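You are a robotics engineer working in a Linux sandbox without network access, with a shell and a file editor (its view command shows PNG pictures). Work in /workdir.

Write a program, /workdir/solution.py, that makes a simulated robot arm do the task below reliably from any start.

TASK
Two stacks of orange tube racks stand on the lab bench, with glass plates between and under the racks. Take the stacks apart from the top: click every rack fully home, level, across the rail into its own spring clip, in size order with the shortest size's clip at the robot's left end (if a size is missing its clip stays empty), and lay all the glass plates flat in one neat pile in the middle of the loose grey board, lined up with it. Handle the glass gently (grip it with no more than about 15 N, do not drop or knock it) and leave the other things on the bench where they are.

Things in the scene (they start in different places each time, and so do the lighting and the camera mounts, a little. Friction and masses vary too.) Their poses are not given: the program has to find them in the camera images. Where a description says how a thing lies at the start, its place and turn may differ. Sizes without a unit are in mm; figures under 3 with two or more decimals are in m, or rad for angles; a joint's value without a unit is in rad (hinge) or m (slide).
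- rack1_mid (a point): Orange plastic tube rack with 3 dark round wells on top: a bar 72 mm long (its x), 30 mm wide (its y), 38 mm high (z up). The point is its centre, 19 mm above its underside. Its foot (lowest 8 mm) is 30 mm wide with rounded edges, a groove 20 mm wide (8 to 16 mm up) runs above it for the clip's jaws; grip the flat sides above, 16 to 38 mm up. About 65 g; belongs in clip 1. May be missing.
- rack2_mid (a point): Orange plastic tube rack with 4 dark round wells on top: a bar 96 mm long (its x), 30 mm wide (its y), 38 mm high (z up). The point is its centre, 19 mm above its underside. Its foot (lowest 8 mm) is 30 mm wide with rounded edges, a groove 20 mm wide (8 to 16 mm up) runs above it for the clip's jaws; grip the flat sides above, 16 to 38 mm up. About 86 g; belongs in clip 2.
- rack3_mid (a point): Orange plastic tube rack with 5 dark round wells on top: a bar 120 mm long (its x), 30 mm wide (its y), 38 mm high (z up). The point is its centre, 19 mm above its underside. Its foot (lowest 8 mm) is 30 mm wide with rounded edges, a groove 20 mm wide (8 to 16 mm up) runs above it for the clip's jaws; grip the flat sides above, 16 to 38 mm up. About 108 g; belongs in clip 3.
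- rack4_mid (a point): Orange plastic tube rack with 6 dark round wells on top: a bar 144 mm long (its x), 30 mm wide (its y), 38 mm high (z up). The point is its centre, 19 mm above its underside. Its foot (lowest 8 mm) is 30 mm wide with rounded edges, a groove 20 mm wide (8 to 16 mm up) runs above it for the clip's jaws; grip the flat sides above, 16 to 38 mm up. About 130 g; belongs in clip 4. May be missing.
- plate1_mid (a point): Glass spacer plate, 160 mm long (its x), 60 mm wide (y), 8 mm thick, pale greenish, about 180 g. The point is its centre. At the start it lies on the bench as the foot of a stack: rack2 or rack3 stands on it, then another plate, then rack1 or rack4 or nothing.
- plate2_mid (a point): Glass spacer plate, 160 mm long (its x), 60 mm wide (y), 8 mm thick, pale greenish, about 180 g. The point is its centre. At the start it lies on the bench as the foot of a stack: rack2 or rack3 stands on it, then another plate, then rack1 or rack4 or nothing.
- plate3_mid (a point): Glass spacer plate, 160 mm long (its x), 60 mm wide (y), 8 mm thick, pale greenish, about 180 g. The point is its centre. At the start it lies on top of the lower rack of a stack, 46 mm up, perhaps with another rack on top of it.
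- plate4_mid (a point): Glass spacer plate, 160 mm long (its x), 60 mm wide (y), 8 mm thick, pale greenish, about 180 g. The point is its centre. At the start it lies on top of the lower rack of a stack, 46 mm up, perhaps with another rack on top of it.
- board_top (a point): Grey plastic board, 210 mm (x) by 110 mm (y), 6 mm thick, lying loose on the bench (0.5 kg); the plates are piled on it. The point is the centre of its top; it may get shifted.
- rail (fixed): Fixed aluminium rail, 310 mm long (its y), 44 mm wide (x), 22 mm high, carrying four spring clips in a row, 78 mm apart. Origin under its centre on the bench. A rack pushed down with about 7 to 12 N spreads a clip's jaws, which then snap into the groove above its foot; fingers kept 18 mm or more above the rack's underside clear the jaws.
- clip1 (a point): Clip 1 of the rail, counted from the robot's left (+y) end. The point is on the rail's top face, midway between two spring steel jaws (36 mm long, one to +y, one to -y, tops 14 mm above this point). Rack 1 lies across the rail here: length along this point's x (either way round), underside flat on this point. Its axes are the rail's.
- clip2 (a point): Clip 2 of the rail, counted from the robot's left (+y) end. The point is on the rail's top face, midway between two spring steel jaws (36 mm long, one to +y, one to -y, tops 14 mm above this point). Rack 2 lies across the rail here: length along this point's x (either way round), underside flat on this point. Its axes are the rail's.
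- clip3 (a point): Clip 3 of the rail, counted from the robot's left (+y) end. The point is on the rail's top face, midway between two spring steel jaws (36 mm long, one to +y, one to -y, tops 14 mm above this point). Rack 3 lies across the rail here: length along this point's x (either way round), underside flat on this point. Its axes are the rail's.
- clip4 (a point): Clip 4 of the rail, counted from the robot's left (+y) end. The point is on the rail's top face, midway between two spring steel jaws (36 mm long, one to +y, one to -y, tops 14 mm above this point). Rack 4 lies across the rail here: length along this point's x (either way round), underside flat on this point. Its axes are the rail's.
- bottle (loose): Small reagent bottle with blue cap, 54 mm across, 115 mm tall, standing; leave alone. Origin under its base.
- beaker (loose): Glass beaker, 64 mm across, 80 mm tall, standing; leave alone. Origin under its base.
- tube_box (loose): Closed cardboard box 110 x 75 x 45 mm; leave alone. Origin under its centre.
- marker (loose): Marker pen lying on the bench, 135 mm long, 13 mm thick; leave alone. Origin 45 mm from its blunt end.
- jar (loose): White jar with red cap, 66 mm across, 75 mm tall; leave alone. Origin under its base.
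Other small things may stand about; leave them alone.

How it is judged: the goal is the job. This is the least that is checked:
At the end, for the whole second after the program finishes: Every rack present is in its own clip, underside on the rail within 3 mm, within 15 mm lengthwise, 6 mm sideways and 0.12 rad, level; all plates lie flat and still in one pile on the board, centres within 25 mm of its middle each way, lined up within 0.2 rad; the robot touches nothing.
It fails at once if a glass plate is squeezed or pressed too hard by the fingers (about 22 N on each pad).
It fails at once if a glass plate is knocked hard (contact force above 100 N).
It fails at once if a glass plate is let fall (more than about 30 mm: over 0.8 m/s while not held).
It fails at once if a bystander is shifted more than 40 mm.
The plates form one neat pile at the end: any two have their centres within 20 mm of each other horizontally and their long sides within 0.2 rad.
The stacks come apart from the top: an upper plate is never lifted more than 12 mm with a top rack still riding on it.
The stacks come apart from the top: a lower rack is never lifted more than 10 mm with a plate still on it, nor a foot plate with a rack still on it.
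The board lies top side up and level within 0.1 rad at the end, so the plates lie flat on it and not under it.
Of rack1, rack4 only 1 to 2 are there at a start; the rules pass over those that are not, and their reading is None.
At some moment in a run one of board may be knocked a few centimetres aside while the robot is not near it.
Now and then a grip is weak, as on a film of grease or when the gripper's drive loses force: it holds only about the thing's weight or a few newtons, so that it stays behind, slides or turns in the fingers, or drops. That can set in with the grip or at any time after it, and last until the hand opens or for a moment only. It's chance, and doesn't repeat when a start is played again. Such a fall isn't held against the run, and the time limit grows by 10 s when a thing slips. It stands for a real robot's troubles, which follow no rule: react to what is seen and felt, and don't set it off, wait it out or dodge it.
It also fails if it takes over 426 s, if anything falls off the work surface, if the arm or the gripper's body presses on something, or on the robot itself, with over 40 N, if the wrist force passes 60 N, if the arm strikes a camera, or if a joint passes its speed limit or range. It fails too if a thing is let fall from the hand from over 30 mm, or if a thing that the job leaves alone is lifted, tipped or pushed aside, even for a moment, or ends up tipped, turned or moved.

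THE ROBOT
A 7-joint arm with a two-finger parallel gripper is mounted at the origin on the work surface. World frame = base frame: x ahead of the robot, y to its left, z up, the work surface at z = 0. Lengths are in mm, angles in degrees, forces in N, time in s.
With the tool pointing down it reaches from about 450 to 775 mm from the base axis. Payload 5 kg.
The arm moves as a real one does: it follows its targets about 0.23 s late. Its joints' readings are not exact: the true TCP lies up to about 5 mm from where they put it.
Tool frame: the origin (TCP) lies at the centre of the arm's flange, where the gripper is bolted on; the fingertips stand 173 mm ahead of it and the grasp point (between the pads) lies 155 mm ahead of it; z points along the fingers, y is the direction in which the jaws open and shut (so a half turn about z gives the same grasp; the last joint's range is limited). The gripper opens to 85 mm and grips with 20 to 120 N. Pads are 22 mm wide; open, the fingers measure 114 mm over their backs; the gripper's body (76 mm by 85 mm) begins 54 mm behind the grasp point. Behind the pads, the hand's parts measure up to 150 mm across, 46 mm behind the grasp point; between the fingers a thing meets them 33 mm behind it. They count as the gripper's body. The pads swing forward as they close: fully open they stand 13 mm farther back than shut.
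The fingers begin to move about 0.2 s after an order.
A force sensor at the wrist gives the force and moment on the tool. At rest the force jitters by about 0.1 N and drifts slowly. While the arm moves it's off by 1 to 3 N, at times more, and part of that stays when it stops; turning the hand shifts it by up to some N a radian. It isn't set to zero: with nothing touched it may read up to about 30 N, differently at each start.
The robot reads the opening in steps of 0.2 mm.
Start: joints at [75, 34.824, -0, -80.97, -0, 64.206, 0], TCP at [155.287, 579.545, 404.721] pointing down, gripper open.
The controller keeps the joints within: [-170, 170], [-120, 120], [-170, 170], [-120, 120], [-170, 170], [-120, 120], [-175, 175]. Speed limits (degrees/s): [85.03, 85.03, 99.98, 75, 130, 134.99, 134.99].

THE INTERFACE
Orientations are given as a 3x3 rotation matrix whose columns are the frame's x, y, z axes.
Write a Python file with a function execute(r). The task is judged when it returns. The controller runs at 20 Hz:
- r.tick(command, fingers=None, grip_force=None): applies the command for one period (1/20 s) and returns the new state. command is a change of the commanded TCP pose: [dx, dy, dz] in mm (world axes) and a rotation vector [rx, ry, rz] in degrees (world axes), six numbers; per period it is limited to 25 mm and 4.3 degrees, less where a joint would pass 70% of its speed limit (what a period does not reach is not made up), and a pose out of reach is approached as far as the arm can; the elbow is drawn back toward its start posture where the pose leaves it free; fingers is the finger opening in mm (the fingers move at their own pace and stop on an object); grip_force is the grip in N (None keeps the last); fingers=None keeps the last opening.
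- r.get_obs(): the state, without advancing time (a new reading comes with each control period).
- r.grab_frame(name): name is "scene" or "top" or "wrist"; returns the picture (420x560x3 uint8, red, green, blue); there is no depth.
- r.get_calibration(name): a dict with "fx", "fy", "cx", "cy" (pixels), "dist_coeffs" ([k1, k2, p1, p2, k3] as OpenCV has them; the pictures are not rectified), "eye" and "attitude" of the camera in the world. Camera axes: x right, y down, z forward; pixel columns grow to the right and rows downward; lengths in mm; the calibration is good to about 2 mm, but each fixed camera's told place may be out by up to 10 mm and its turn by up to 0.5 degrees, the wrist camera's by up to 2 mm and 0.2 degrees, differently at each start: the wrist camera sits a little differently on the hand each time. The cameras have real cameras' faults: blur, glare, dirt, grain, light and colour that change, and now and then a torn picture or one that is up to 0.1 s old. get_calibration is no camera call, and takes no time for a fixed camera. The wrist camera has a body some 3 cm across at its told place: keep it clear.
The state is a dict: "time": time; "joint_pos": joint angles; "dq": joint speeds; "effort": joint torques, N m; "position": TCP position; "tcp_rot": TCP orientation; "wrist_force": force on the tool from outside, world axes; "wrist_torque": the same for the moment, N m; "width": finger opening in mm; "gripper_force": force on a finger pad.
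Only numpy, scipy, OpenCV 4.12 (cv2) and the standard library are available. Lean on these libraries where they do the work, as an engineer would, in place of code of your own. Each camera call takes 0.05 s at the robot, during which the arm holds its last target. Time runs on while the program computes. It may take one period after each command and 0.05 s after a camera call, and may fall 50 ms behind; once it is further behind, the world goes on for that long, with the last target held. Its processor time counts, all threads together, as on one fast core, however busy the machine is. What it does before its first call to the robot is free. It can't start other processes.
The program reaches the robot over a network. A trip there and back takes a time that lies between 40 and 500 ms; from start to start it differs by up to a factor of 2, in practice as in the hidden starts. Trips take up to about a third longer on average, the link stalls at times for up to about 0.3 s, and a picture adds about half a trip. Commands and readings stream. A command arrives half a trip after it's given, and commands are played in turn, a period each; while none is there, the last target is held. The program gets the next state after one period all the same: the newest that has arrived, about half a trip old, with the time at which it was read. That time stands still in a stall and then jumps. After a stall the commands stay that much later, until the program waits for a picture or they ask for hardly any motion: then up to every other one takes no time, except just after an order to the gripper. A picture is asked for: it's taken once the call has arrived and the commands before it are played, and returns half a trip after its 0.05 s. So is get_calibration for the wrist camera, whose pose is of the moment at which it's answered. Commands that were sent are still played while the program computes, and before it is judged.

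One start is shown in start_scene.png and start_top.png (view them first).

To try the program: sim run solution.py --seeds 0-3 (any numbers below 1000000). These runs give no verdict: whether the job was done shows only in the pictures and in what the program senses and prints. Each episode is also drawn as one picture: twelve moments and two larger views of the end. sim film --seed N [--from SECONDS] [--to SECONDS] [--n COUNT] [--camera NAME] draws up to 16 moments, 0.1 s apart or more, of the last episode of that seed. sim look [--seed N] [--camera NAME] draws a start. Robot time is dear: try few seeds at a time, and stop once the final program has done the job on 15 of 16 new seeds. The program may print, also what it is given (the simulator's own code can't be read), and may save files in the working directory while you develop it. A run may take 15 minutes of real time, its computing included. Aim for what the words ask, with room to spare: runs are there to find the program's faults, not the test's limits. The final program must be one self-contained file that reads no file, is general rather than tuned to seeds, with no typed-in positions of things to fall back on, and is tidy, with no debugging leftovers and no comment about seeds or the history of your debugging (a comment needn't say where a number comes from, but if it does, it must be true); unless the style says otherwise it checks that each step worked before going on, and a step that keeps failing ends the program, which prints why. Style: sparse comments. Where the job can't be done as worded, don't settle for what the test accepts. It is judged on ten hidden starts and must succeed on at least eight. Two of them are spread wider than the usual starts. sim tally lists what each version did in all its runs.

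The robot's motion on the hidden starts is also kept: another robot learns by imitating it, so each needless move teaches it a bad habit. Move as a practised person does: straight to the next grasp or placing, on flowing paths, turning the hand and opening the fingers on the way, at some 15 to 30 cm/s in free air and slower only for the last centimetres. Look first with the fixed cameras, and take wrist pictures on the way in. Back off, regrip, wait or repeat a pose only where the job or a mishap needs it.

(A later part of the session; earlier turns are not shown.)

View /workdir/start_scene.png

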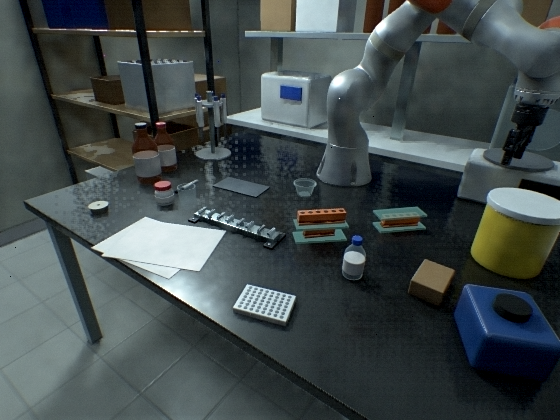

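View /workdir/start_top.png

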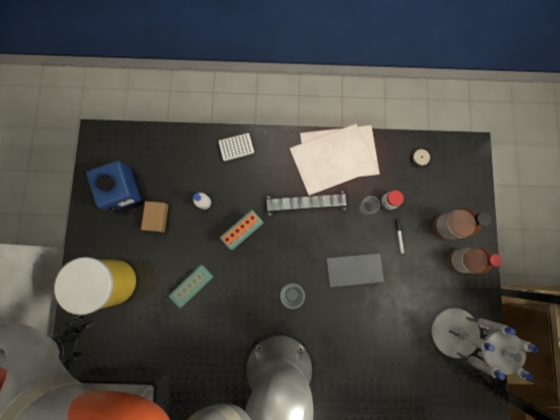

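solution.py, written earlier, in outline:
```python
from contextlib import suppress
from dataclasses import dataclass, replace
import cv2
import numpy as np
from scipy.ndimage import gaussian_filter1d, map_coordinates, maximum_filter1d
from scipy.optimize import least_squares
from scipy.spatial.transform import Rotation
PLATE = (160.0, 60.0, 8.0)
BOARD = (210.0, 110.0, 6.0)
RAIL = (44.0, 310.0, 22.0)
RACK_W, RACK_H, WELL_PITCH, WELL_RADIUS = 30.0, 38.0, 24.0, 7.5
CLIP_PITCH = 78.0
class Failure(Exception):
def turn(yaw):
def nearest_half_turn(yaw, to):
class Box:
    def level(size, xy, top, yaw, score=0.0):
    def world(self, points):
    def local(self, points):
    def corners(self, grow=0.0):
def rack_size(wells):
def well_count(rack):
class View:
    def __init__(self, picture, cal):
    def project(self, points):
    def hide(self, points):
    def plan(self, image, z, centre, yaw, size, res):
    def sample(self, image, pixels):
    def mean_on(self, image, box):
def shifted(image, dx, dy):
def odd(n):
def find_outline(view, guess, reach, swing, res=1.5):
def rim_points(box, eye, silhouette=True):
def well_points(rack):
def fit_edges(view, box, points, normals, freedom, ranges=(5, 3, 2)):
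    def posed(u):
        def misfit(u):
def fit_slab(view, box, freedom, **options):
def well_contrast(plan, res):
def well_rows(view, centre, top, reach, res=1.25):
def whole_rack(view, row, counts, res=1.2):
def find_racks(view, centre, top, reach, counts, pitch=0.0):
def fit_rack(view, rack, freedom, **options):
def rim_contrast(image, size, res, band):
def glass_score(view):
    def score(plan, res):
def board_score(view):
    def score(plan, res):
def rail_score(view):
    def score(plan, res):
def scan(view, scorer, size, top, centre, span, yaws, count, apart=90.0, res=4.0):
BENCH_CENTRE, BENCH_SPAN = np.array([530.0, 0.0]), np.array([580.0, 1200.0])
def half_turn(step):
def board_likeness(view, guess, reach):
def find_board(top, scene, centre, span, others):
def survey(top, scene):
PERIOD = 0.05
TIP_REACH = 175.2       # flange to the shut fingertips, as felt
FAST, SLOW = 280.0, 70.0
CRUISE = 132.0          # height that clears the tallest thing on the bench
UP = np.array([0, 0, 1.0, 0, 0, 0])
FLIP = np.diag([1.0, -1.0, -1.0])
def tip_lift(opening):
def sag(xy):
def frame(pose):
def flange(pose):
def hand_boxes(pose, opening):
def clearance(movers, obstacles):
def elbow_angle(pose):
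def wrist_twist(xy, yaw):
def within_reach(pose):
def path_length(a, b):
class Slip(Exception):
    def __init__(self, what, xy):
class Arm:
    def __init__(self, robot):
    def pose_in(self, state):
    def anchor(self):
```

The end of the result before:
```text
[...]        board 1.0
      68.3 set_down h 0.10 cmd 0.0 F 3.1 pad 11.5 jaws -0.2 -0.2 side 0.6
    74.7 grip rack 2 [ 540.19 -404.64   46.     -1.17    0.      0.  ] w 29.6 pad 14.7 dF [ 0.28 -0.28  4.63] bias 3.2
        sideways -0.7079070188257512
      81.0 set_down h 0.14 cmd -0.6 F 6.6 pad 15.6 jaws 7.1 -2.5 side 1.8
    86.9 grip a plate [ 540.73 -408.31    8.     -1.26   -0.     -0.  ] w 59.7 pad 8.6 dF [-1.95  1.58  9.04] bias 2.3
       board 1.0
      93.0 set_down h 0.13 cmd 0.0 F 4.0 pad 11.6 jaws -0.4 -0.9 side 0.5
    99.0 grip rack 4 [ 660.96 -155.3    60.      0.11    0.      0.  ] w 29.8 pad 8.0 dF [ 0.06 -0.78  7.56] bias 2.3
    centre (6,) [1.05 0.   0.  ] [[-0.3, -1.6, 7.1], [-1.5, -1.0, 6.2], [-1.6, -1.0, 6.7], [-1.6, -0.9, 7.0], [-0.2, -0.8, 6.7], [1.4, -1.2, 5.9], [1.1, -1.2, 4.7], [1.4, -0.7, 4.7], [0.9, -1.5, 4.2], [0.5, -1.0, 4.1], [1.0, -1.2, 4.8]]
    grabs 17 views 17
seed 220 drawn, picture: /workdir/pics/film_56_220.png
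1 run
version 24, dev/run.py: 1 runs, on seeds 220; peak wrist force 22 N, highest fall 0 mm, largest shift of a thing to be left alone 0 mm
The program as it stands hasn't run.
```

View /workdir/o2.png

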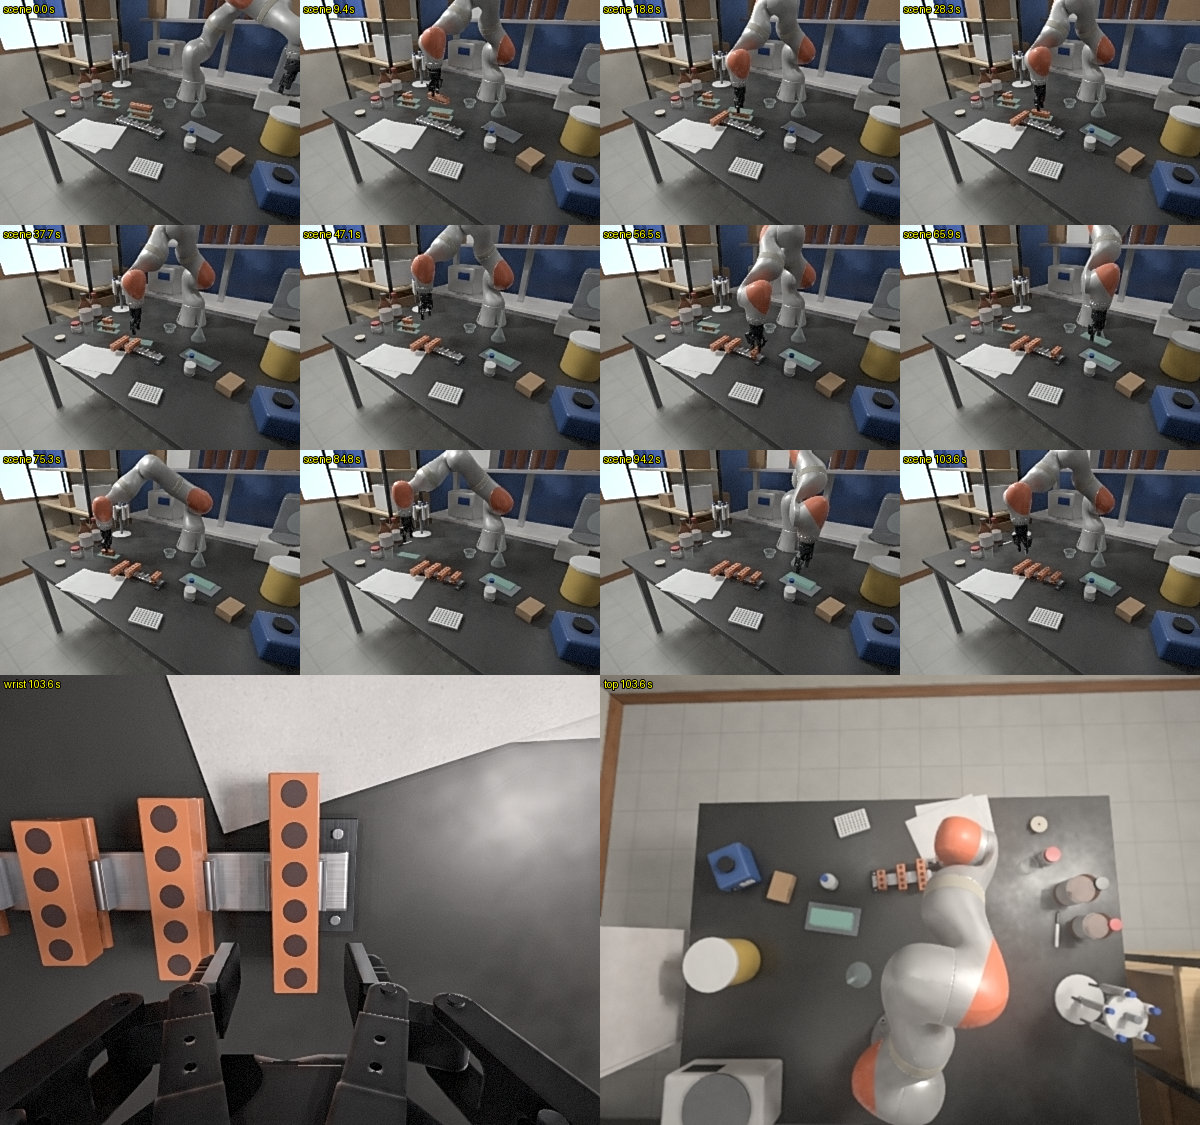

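```bash
cd /workdir && cat > dev/t10.py <<'E'
import sys; sys.path.insert(0,'/workdir')
from solution import *
from collections import Counter
class FA:
    def __init__(s): s.goal=np.array([155,580,230,1.3,0,0.]); s.holding=True; s.opening=80; s.state=dict(gripper_force=10,width=60); s.height_bias=0
    def follow(s,p,v): s.goal=np.array(p[-1])
    def travel(s,p,*a,**k): s.goal=np.array(p)
    def finish(s): pass
    def hold(s,n): pass
class M(Job):
    def __init__(s,st,board,rail,truth):
        s.stacks,s.board,s.rail,s.truth=st,board,rail,truth; s.arm=FA(); s.rail_measured=True; s.seated={}; s.pile=[]; s.grip=np.zeros(3); s.log=[]
    def look(s): return None
    def survey_stack(s):
        s.cur=min(s.truth,key=lambda t:np.linalg.norm(t[1].xy-s.stacks[0].xy)); s.look_at(s.stacks[0],150,True); return s.cur[0],s.cur[1]
    def locate(s,g,wells=(),swing=0):
        s.look_at(g); return g if g.top==60 else s.cur[{54:1,46:2,8:3}[round(g.top)]]
    def close_on(s,t): s.arm.holding=True; return True
    def measure_board(s,p): pass
    def check_pile(s): pass
    def let_go(s,o): pass
    def set_down(s,pose,d,b):
        s.arm.goal=pose; return np.array([10,4,0.]),np.array([[0,0,8],[0,0,-3],[0,0,6.]])
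    def recover(s,t,xy,w=()): s.log.append('regrip'); return Box.level(t.size,xy,s.pile_place().top,s.board.yaw)
rng=np.random.default_rng(int(sys.argv[2])); GAP=float(sys.argv[1]); res=Counter(); n=0
import io,contextlib
while n<150:
    rail=Box.level(RAIL,[640,-30],22,rng.uniform(-.2,.2)); feet=replace(rail,size=(70,330,22))
    def rnd(size,top):
        while True:
            r,a=rng.uniform(430,700),rng.uniform(-.9,.7); b=Box.level(size,[r*np.cos(a),r*np.sin(a)],top,a+np.pi/2+rng.uniform(-1.5,1.5))
            if rail.local(b.pose[:3])[0]<0 and clearance([at_height(b,6)],[feet])>GAP: return b
    a,b,board=rnd(PLATE,8),rnd(PLATE,8),rnd(BOARD,6)
    if min(clearance([a],[b]),clearance([a],[board]),clearance([b],[board]))<GAP+15: continue
    n+=1; low=rng.permutation([4,5]); top=rng.permutation([3,6]); truth=[]
    j=lambda s,f,t:Box.level(s,f.xy+rng.uniform(-5,5,2),t,f.yaw+rng.uniform(-.12,.12))
    for f,l,t in zip((a,b),low,top): truth.append((j(rack_size(t),f,92),j(PLATE,f,54),j(rack_size(l),f,46),f))
    m=M([t[1] for t in truth],board,rail,truth)
    try:
        with contextlib.redirect_stdout(io.StringIO()): m.run()
        res['ok '+' '.join(set(m.log))]+=1
    except Failure as e:
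        res[str(e)]+=1; print(e,[np.round(offset_in(rail,x),2) for x in (a,b,board)],list(m.seated),len(m.pile))
print(res)
E
(timeout 900 python dev/t10.py 18 0 > /tmp/a &  timeout 900 python dev/t10.py 18 1 > /tmp/b; wait); cat /tmp/a /tmp/b
```

```text
Counter({'ok ': 150})
Counter({'ok ': 150})
```

```bash
cd /workdir && sed -i 's/r,a=rng.uniform(430,700),rng.uniform(-.9,.7)/r,a=rng.uniform(450,620),rng.uniform(-.6,.45)/' dev/t10.py && (timeout 1500 python dev/t10.py 15 2 > /tmp/a &  timeout 1500 python dev/t10.py 15 3 > /tmp/b; wait); cat /tmp/a /tmp/b
```

```text
Counter({'ok ': 150})
Counter({'ok ': 150})
```

```bash
cd /workdir && sim run solution.py --seeds 221-225 2>&1 | grep -v drawn; sim tally | tail -1
```

```text
seed 221: ran (98.57 s, 1.68 s of it while the program computed)
  peaks (forces smoothed over 0.04 s; joint_speed as a share of its limit): {'wrist_N': 22.52, 'joint_speed': 0.47}
seed 222: ran (83.59 s, 1.57 s of it while the program computed)
  peaks (forces smoothed over 0.04 s; joint_speed as a share of its limit): {'wrist_N': 19.07, 'joint_speed': 0.6}
seed 223: ran (85.67 s, 1.58 s of it while the program computed)
  peaks (forces smoothed over 0.04 s; joint_speed as a share of its limit): {'wrist_N': 27.82, 'joint_speed': 0.59}
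seed 224: ran (101.72 s, 1.66 s of it while the program computed)
  peaks (forces smoothed over 0.04 s; joint_speed as a share of its limit): {'wrist_N': 15.91, 'joint_speed': 0.54}
seed 225: ran (78.02 s, 1.43 s of it while the program computed)
  peaks (forces smoothed over 0.04 s; joint_speed as a share of its limit): {'wrist_N': 16.16, 'joint_speed': 0.5}
5 run
version 25, solution.py as it stands: 5 runs, on seeds 221-225; peak wrist force 28 N, highest fall 0 mm, largest shift of a thing to be left alone 0 mm
```

```bash
cd /workdir && sim run solution.py --seeds 226-230 2>&1 | grep -v drawn; sim tally | tail -1
```

```text
seed 226: ran (98.01 s, 1.7 s of it while the program computed)
  peaks (forces smoothed over 0.04 s; joint_speed as a share of its limit): {'wrist_N': 17.06, 'joint_speed': 0.48}
seed 227: ran (82.57 s, 1.57 s of it while the program computed)
  peaks (forces smoothed over 0.04 s; joint_speed as a share of its limit): {'wrist_N': 13.28, 'joint_speed': 0.51}
seed 228: ran (89.57 s, 1.64 s of it while the program computed)
  peaks (forces smoothed over 0.04 s; joint_speed as a share of its limit): {'wrist_N': 30.16, 'joint_speed': 0.5}
seed 229: ran (91.09 s, 1.62 s of it while the program computed)
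  peaks (forces smoothed over 0.04 s; joint_speed as a share of its limit): {'wrist_N': 15.11, 'joint_speed': 0.6}
seed 230: ran (83.14 s, 1.5 s of it while the program computed)
  peaks (forces smoothed over 0.04 s; joint_speed as a share of its limit): {'wrist_N': 19.44, 'joint_speed': 0.45}
5 run
version 25, solution.py as it stands: 10 runs, on seeds 221-230; peak wrist force 30 N, highest fall 0 mm, largest shift of a thing to be left alone 0 mm
```

```bash
cd /workdir && cat > dev/ends.py <<'E'
import cv2,numpy as np,sys,glob,os
ims=[]
for s in sys.argv[1:]:
    i=cv2.imread(max(glob.glob(f'pics/film_*_{s}.png'),key=os.path.getmtime))
    a=np.hstack([cv2.resize(i[675:,100:500],None,fx=.7,fy=.7,interpolation=cv2.INTER_AREA),cv2.resize(i[530:620,970:1130],(560,315),interpolation=cv2.INTER_CUBIC)])
    cv2.putText(a,s,(5,30),0,.8,(0,255,255),2); ims.append(a)
if len(ims)%2: ims.append(ims[0]*0)
cv2.imwrite('o2.png',np.vstack([np.hstack(ims[i:i+2]) for i in range(0,len(ims),2)]))
E
python dev/ends.py 221 222 223 224 225 226 227 228 229 230
```

View /workdir/o2.png

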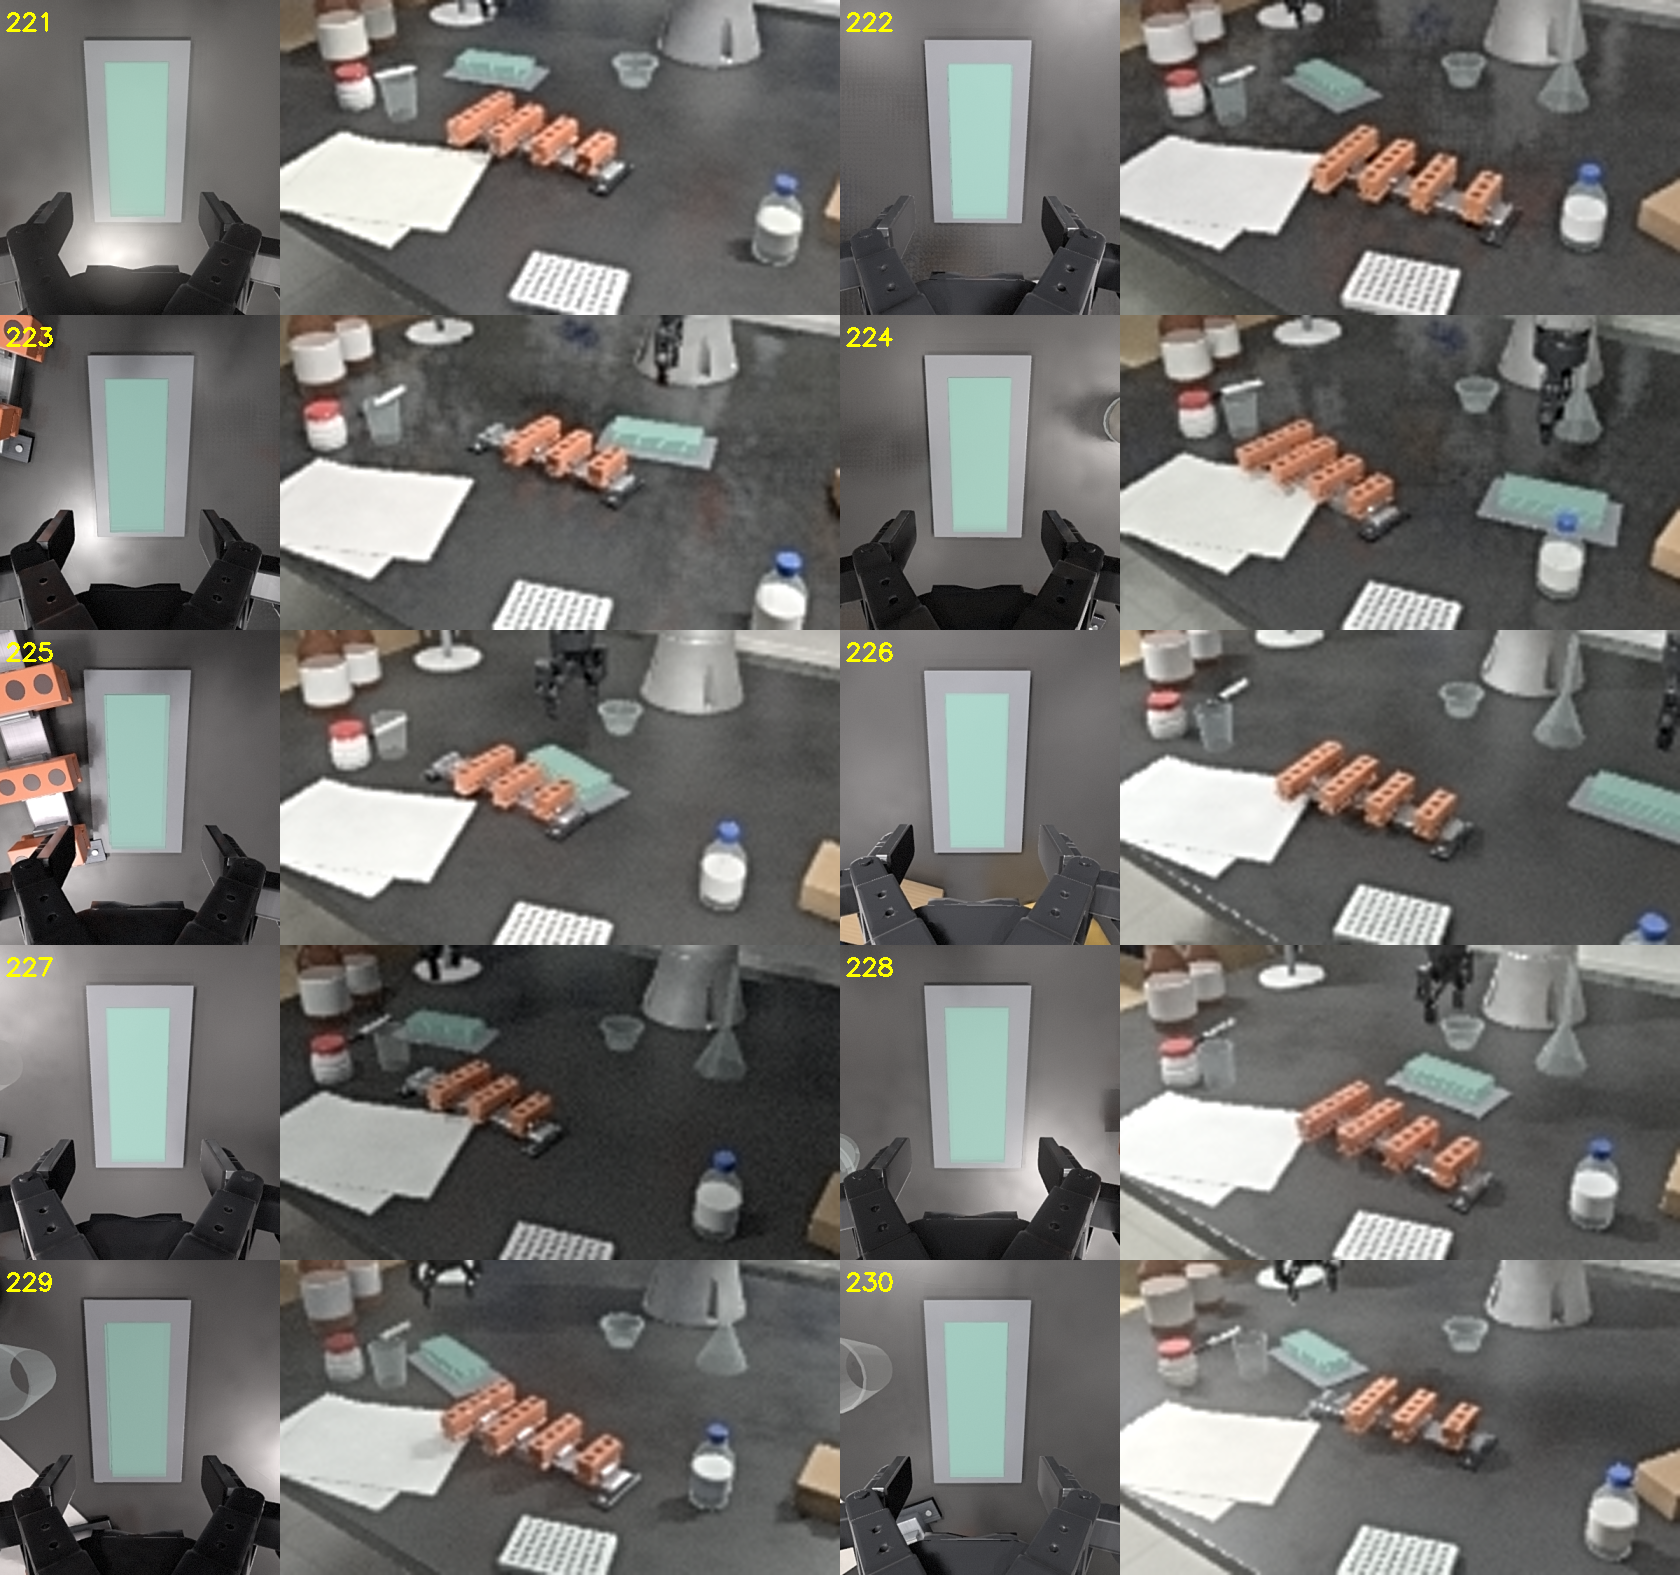

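```bash
cd /workdir && sim run solution.py --seeds 231-236 2>&1 | grep -v drawn; sim tally | tail -1; python dev/ends.py 231 232 233 234 235 236
```

View /workdir/o2.png

```text
seed 231: stopped at 54.57 s: the force at the wrist passed 60 N (54.57 s, 1.14 s of it while the program computed)
  peaks (forces smoothed over 0.04 s; joint_speed as a share of its limit): {'wrist_N': 60.17, 'joint_speed': 0.6}
seed 232: ran (92.65 s, 1.4 s of it while the program computed)
  peaks (forces smoothed over 0.04 s; joint_speed as a share of its limit): {'wrist_N': 28.26, 'joint_speed': 0.53}
seed 233: ran (91.82 s, 1.58 s of it while the program computed)
  peaks (forces smoothed over 0.04 s; joint_speed as a share of its limit): {'wrist_N': 16.1, 'joint_speed': 0.46}
seed 234: ran (114.51 s, 2.56 s of it while the program computed)
  peaks (forces smoothed over 0.04 s; joint_speed as a share of its limit): {'wrist_N': 25.72, 'joint_speed': 0.56}
  printed:
    A plate was not felt to touch down; looking for it.
    Stopped: the board was not found again.
seed 235: stopped at 56.68 s: the force at the wrist passed 60 N (56.68 s, 1.2 s of it while the program computed)
  peaks (forces smoothed over 0.04 s; joint_speed as a share of its limit): {'wrist_N': 60.21, 'joint_speed': 0.48}
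seed 236: ran (92.17 s, 1.57 s of it while the program computed)
  peaks (forces smoothed over 0.04 s; joint_speed as a share of its limit): {'wrist_N': 23.92, 'joint_speed': 0.48}
6 run
version 25, solution.py as it stands: 16 runs, on seeds 221-236; peak wrist force 60 N, highest fall 0 mm, largest shift of a thing to be left alone 0 mm
```

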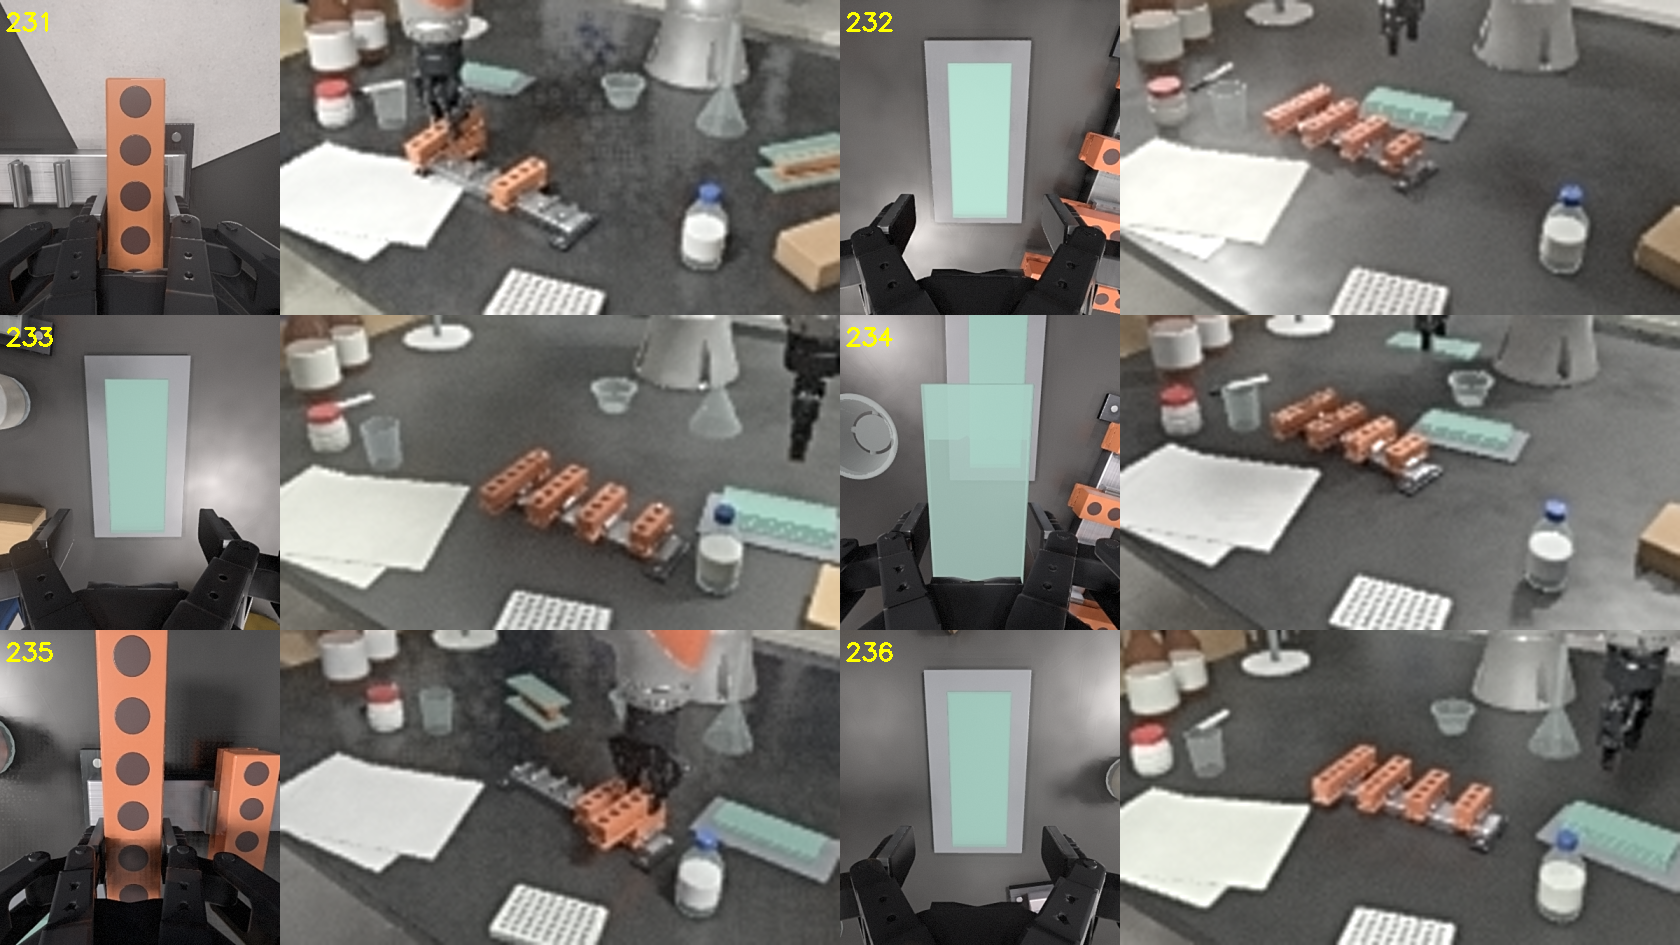

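```bash
cd /workdir && sim run dev/run.py --seeds 231,234,235 | cut -c1-200 | tee /tmp/log
```

```text
seed 231: stopped at 54.54 s: the force at the wrist passed 60 N (54.54 s, 1.09 s of it while the program computed)
  peaks (forces smoothed over 0.04 s; joint_speed as a share of its limit): {'wrist_N': 60.15, 'joint_speed': 0.6}
  printed:
    rec/ebe36cc2.pkl
    8.4 grip rack 4 [596.25 -35.47  92.    -0.11  -0.    -0.  ] w 29.6 pad 12.3 dF [-1.12 -0.44  3.75] bias 2.9
        sideways -2.3088737866716813
      14.9 set_down h 0.15 cmd -0.6 F 6.9 pad 13.3 jaws 7.2 -2.7 side 3.1
    19.5 grip a plate [565.64 -28.24  54.    -0.16  -0.    -0.  ] w 59.7 pad 10.8 dF [-2.58 -0.04  7.15] bias 3.2
       board 1.0
      24.8 set_down h 0.31 cmd 0.0 F 4.8 pad 11.5 jaws -0.5 -0.8 side 0.6
    30.6 grip rack 2 [565.4  -31.31  46.    -0.12  -0.    -0.  ] w 29.6 pad 13.9 dF [-2.14  0.29  8.52] bias 3.2
        sideways 1.1823885660352755
      33.7 set_down h 0.50 cmd 0.2 F 5.7 pad 15.5 jaws 6.3 -2.6 side 1.7
    38.5 grip a plate [560.81 -30.85   8.    -0.16  -0.    -0.  ] w 59.7 pad 10.7 dF [-2.8   0.22  8.23] bias 3.3
       board 1.0
      43.7 set_down h 0.41 cmd 0.0 F 8.6 pad 11.7 jaws -0.3 -0.4 side 0.7
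    50.7 grip rack 4 [328.07 359.2   92.    -0.57   0.     0.  ] w 29.6 pad 14.0 dF [-0.87 -1.19 10.48] bias 3.6
    grabs 10 views 10
seed 234: ran (103.87 s, 1.58 s of it while the program computed)
  peaks (forces smoothed over 0.04 s; joint_speed as a share of its limit): {'wrist_N': 25.62, 'joint_speed': 0.45}
  printed:
    rec/65ef28d4.pkl
    10.6 grip rack 1 [ 461.56 -283.33   92.     -1.58   -0.     -0.  ] w 29.6 pad 15.0 dF [-1.48  1.17  6.43] bias -0.7
        sideways -0.4439440131162544
      18.7 set_down h 0.01 cmd -0.6 F 5.5 pad 15.6 jaws 6.5 -3.0 side 1.5
    24.6 grip a plate [ 462.35 -285.7    54.     -1.22   -0.     -0.  ] w 59.7 pad 10.0 dF [-2.03  1.4   7.24] bias -0.8
       board 0.8666666666666667
    moved [-4.18 39.27  0.01] looks 1
      30.8 set_down h 0.03 cmd -0.7 F 4.5 pad 11.5 jaws -0.6 -0.6 side 0.9
    36.8 grip rack 2 [ 464.49 -288.98   46.     -1.47    0.      0.  ] w 29.6 pad 14.7 dF [-1.28  1.12  7.22] bias -0.8
        sideways -1.8794581324550494
      42.8 set_down h 0.23 cmd -0.6 F 5.8 pad 15.5 jaws 6.2 -2.8 side 2.2
    48.7 grip a plate [ 463.01 -287.96    8.     -1.28   -0.     -0.  ] w 59.7 pad 8.5 dF [-1.09  1.13 10.79] bias -0.9
       board 1.0
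      54.2 set_down h 0.20 cmd 0.0 F 3.6 pad 11.3 jaws 0.0 -0.6 side 0.8
    60.6 grip rack 4 [322.21 304.05  92.    -1.33   0.     0.  ] w 29.8 pad 12.4 dF [-0.4  -1.18 11.53] bias 4.3
        sideways -1.936473522640906
      65.5 set_down h 0.44 cmd 0.2 F 6.5 pad 15.6 jaws 5.7 -2.7 side 2.2
    72.2 grip a plate [324.38 308.5   54.     1.57   0.     0.  ] w 59.7 pad 10.7 dF [-2.34 -0.89  9.14] bias 1.7
       board 1.0
      77.2 set_down h 0.30 cmd 0.0 F 4.3 pad 11.2 jaws -0.4 -0.6 side 0.7
    82.9 grip rack 3 [321.96 309.47  46.     1.93  -0.    -0.  ] w 29.8 pad 12.5 dF [-1.57 -2.52 15.94] bias 1.7
        sideways 1.2680277854693385
      88.0 set_down h 0.81 cmd 0.2 F 9.8 pad 15.9 jaws 6.8 -2.5 side 1.7
    94.7 grip a plate [321.67 305.06   8.     1.62   0.     0.  ] w 59.7 pad 10.4 dF [-1.2  -1.18 10.97] bias 0.2
       board 1.0
      99.8 set_down h 0.40 cmd 0.0 F 4.3 pad 11.1 jaws -0.3 -0.9 side 0.4
    grabs 17 views 16
seed 235: stopped at 55.65 s: the force at the wrist passed 60 N (55.65 s, 1.09 s of it while the program computed)
  peaks (forces smoothed over 0.04 s; joint_speed as a share of its limit): {'wrist_N': 60.46, 'joint_speed': 0.48}
  printed:
    rec/990da13d.pkl
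    8.7 grip rack 1 [523.84 108.49  92.     1.42  -0.    -0.  ] w 29.8 pad 8.2 dF [-1.42 -0.66 10.07] bias 1.6
        sideways -0.6924922392840045
      14.2 set_down h 0.57 cmd 0.2 F 5.1 pad 15.6 jaws 6.5 -3.1 side 1.1
    19.9 grip a plate [525.98 103.98  54.     1.47   0.     0.  ] w 59.7 pad 10.7 dF [-0.71 -0.77  6.21] bias 1.9
       board 0.9130434782608695
      24.9 set_down h 0.37 cmd 0.0 F 3.9 pad 11.3 jaws -0.1 -0.8 side 0.8
    30.4 grip rack 2 [525.12 109.41  46.     1.51  -0.    -0.  ] w 29.8 pad 12.3 dF [-2.48 -0.95 12.95] bias 1.9
        sideways -1.4779990411309178
      34.3 set_down h 0.76 cmd 0.2 F 6.4 pad 15.6 jaws 6.0 -3.6 side 1.9
    40.0 grip a plate [524.8  104.39   8.     1.46   0.     0.  ] w 59.7 pad 8.4 dF [-1.71 -1.18 11.19] bias 2.1
         along [ 6.    0.   10.22]
       board 1.0
      45.1 set_down h 0.48 cmd 0.0 F 4.5 pad 11.2 jaws -0.4 -0.4 side 0.6
    51.7 grip rack 1 [ 374.13 -251.48   92.      1.32    0.      0.  ] w 29.6 pad 15.3 dF [-1.96  1.48 12.85] bias 1.5
    grabs 10 views 10
seed 231 drawn, picture: /workdir/pics/film_75_231.png
seed 234 drawn, picture: /workdir/pics/film_75_234.png
seed 235 drawn, picture: /workdir/pics/film_75_235.png
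3 run
```

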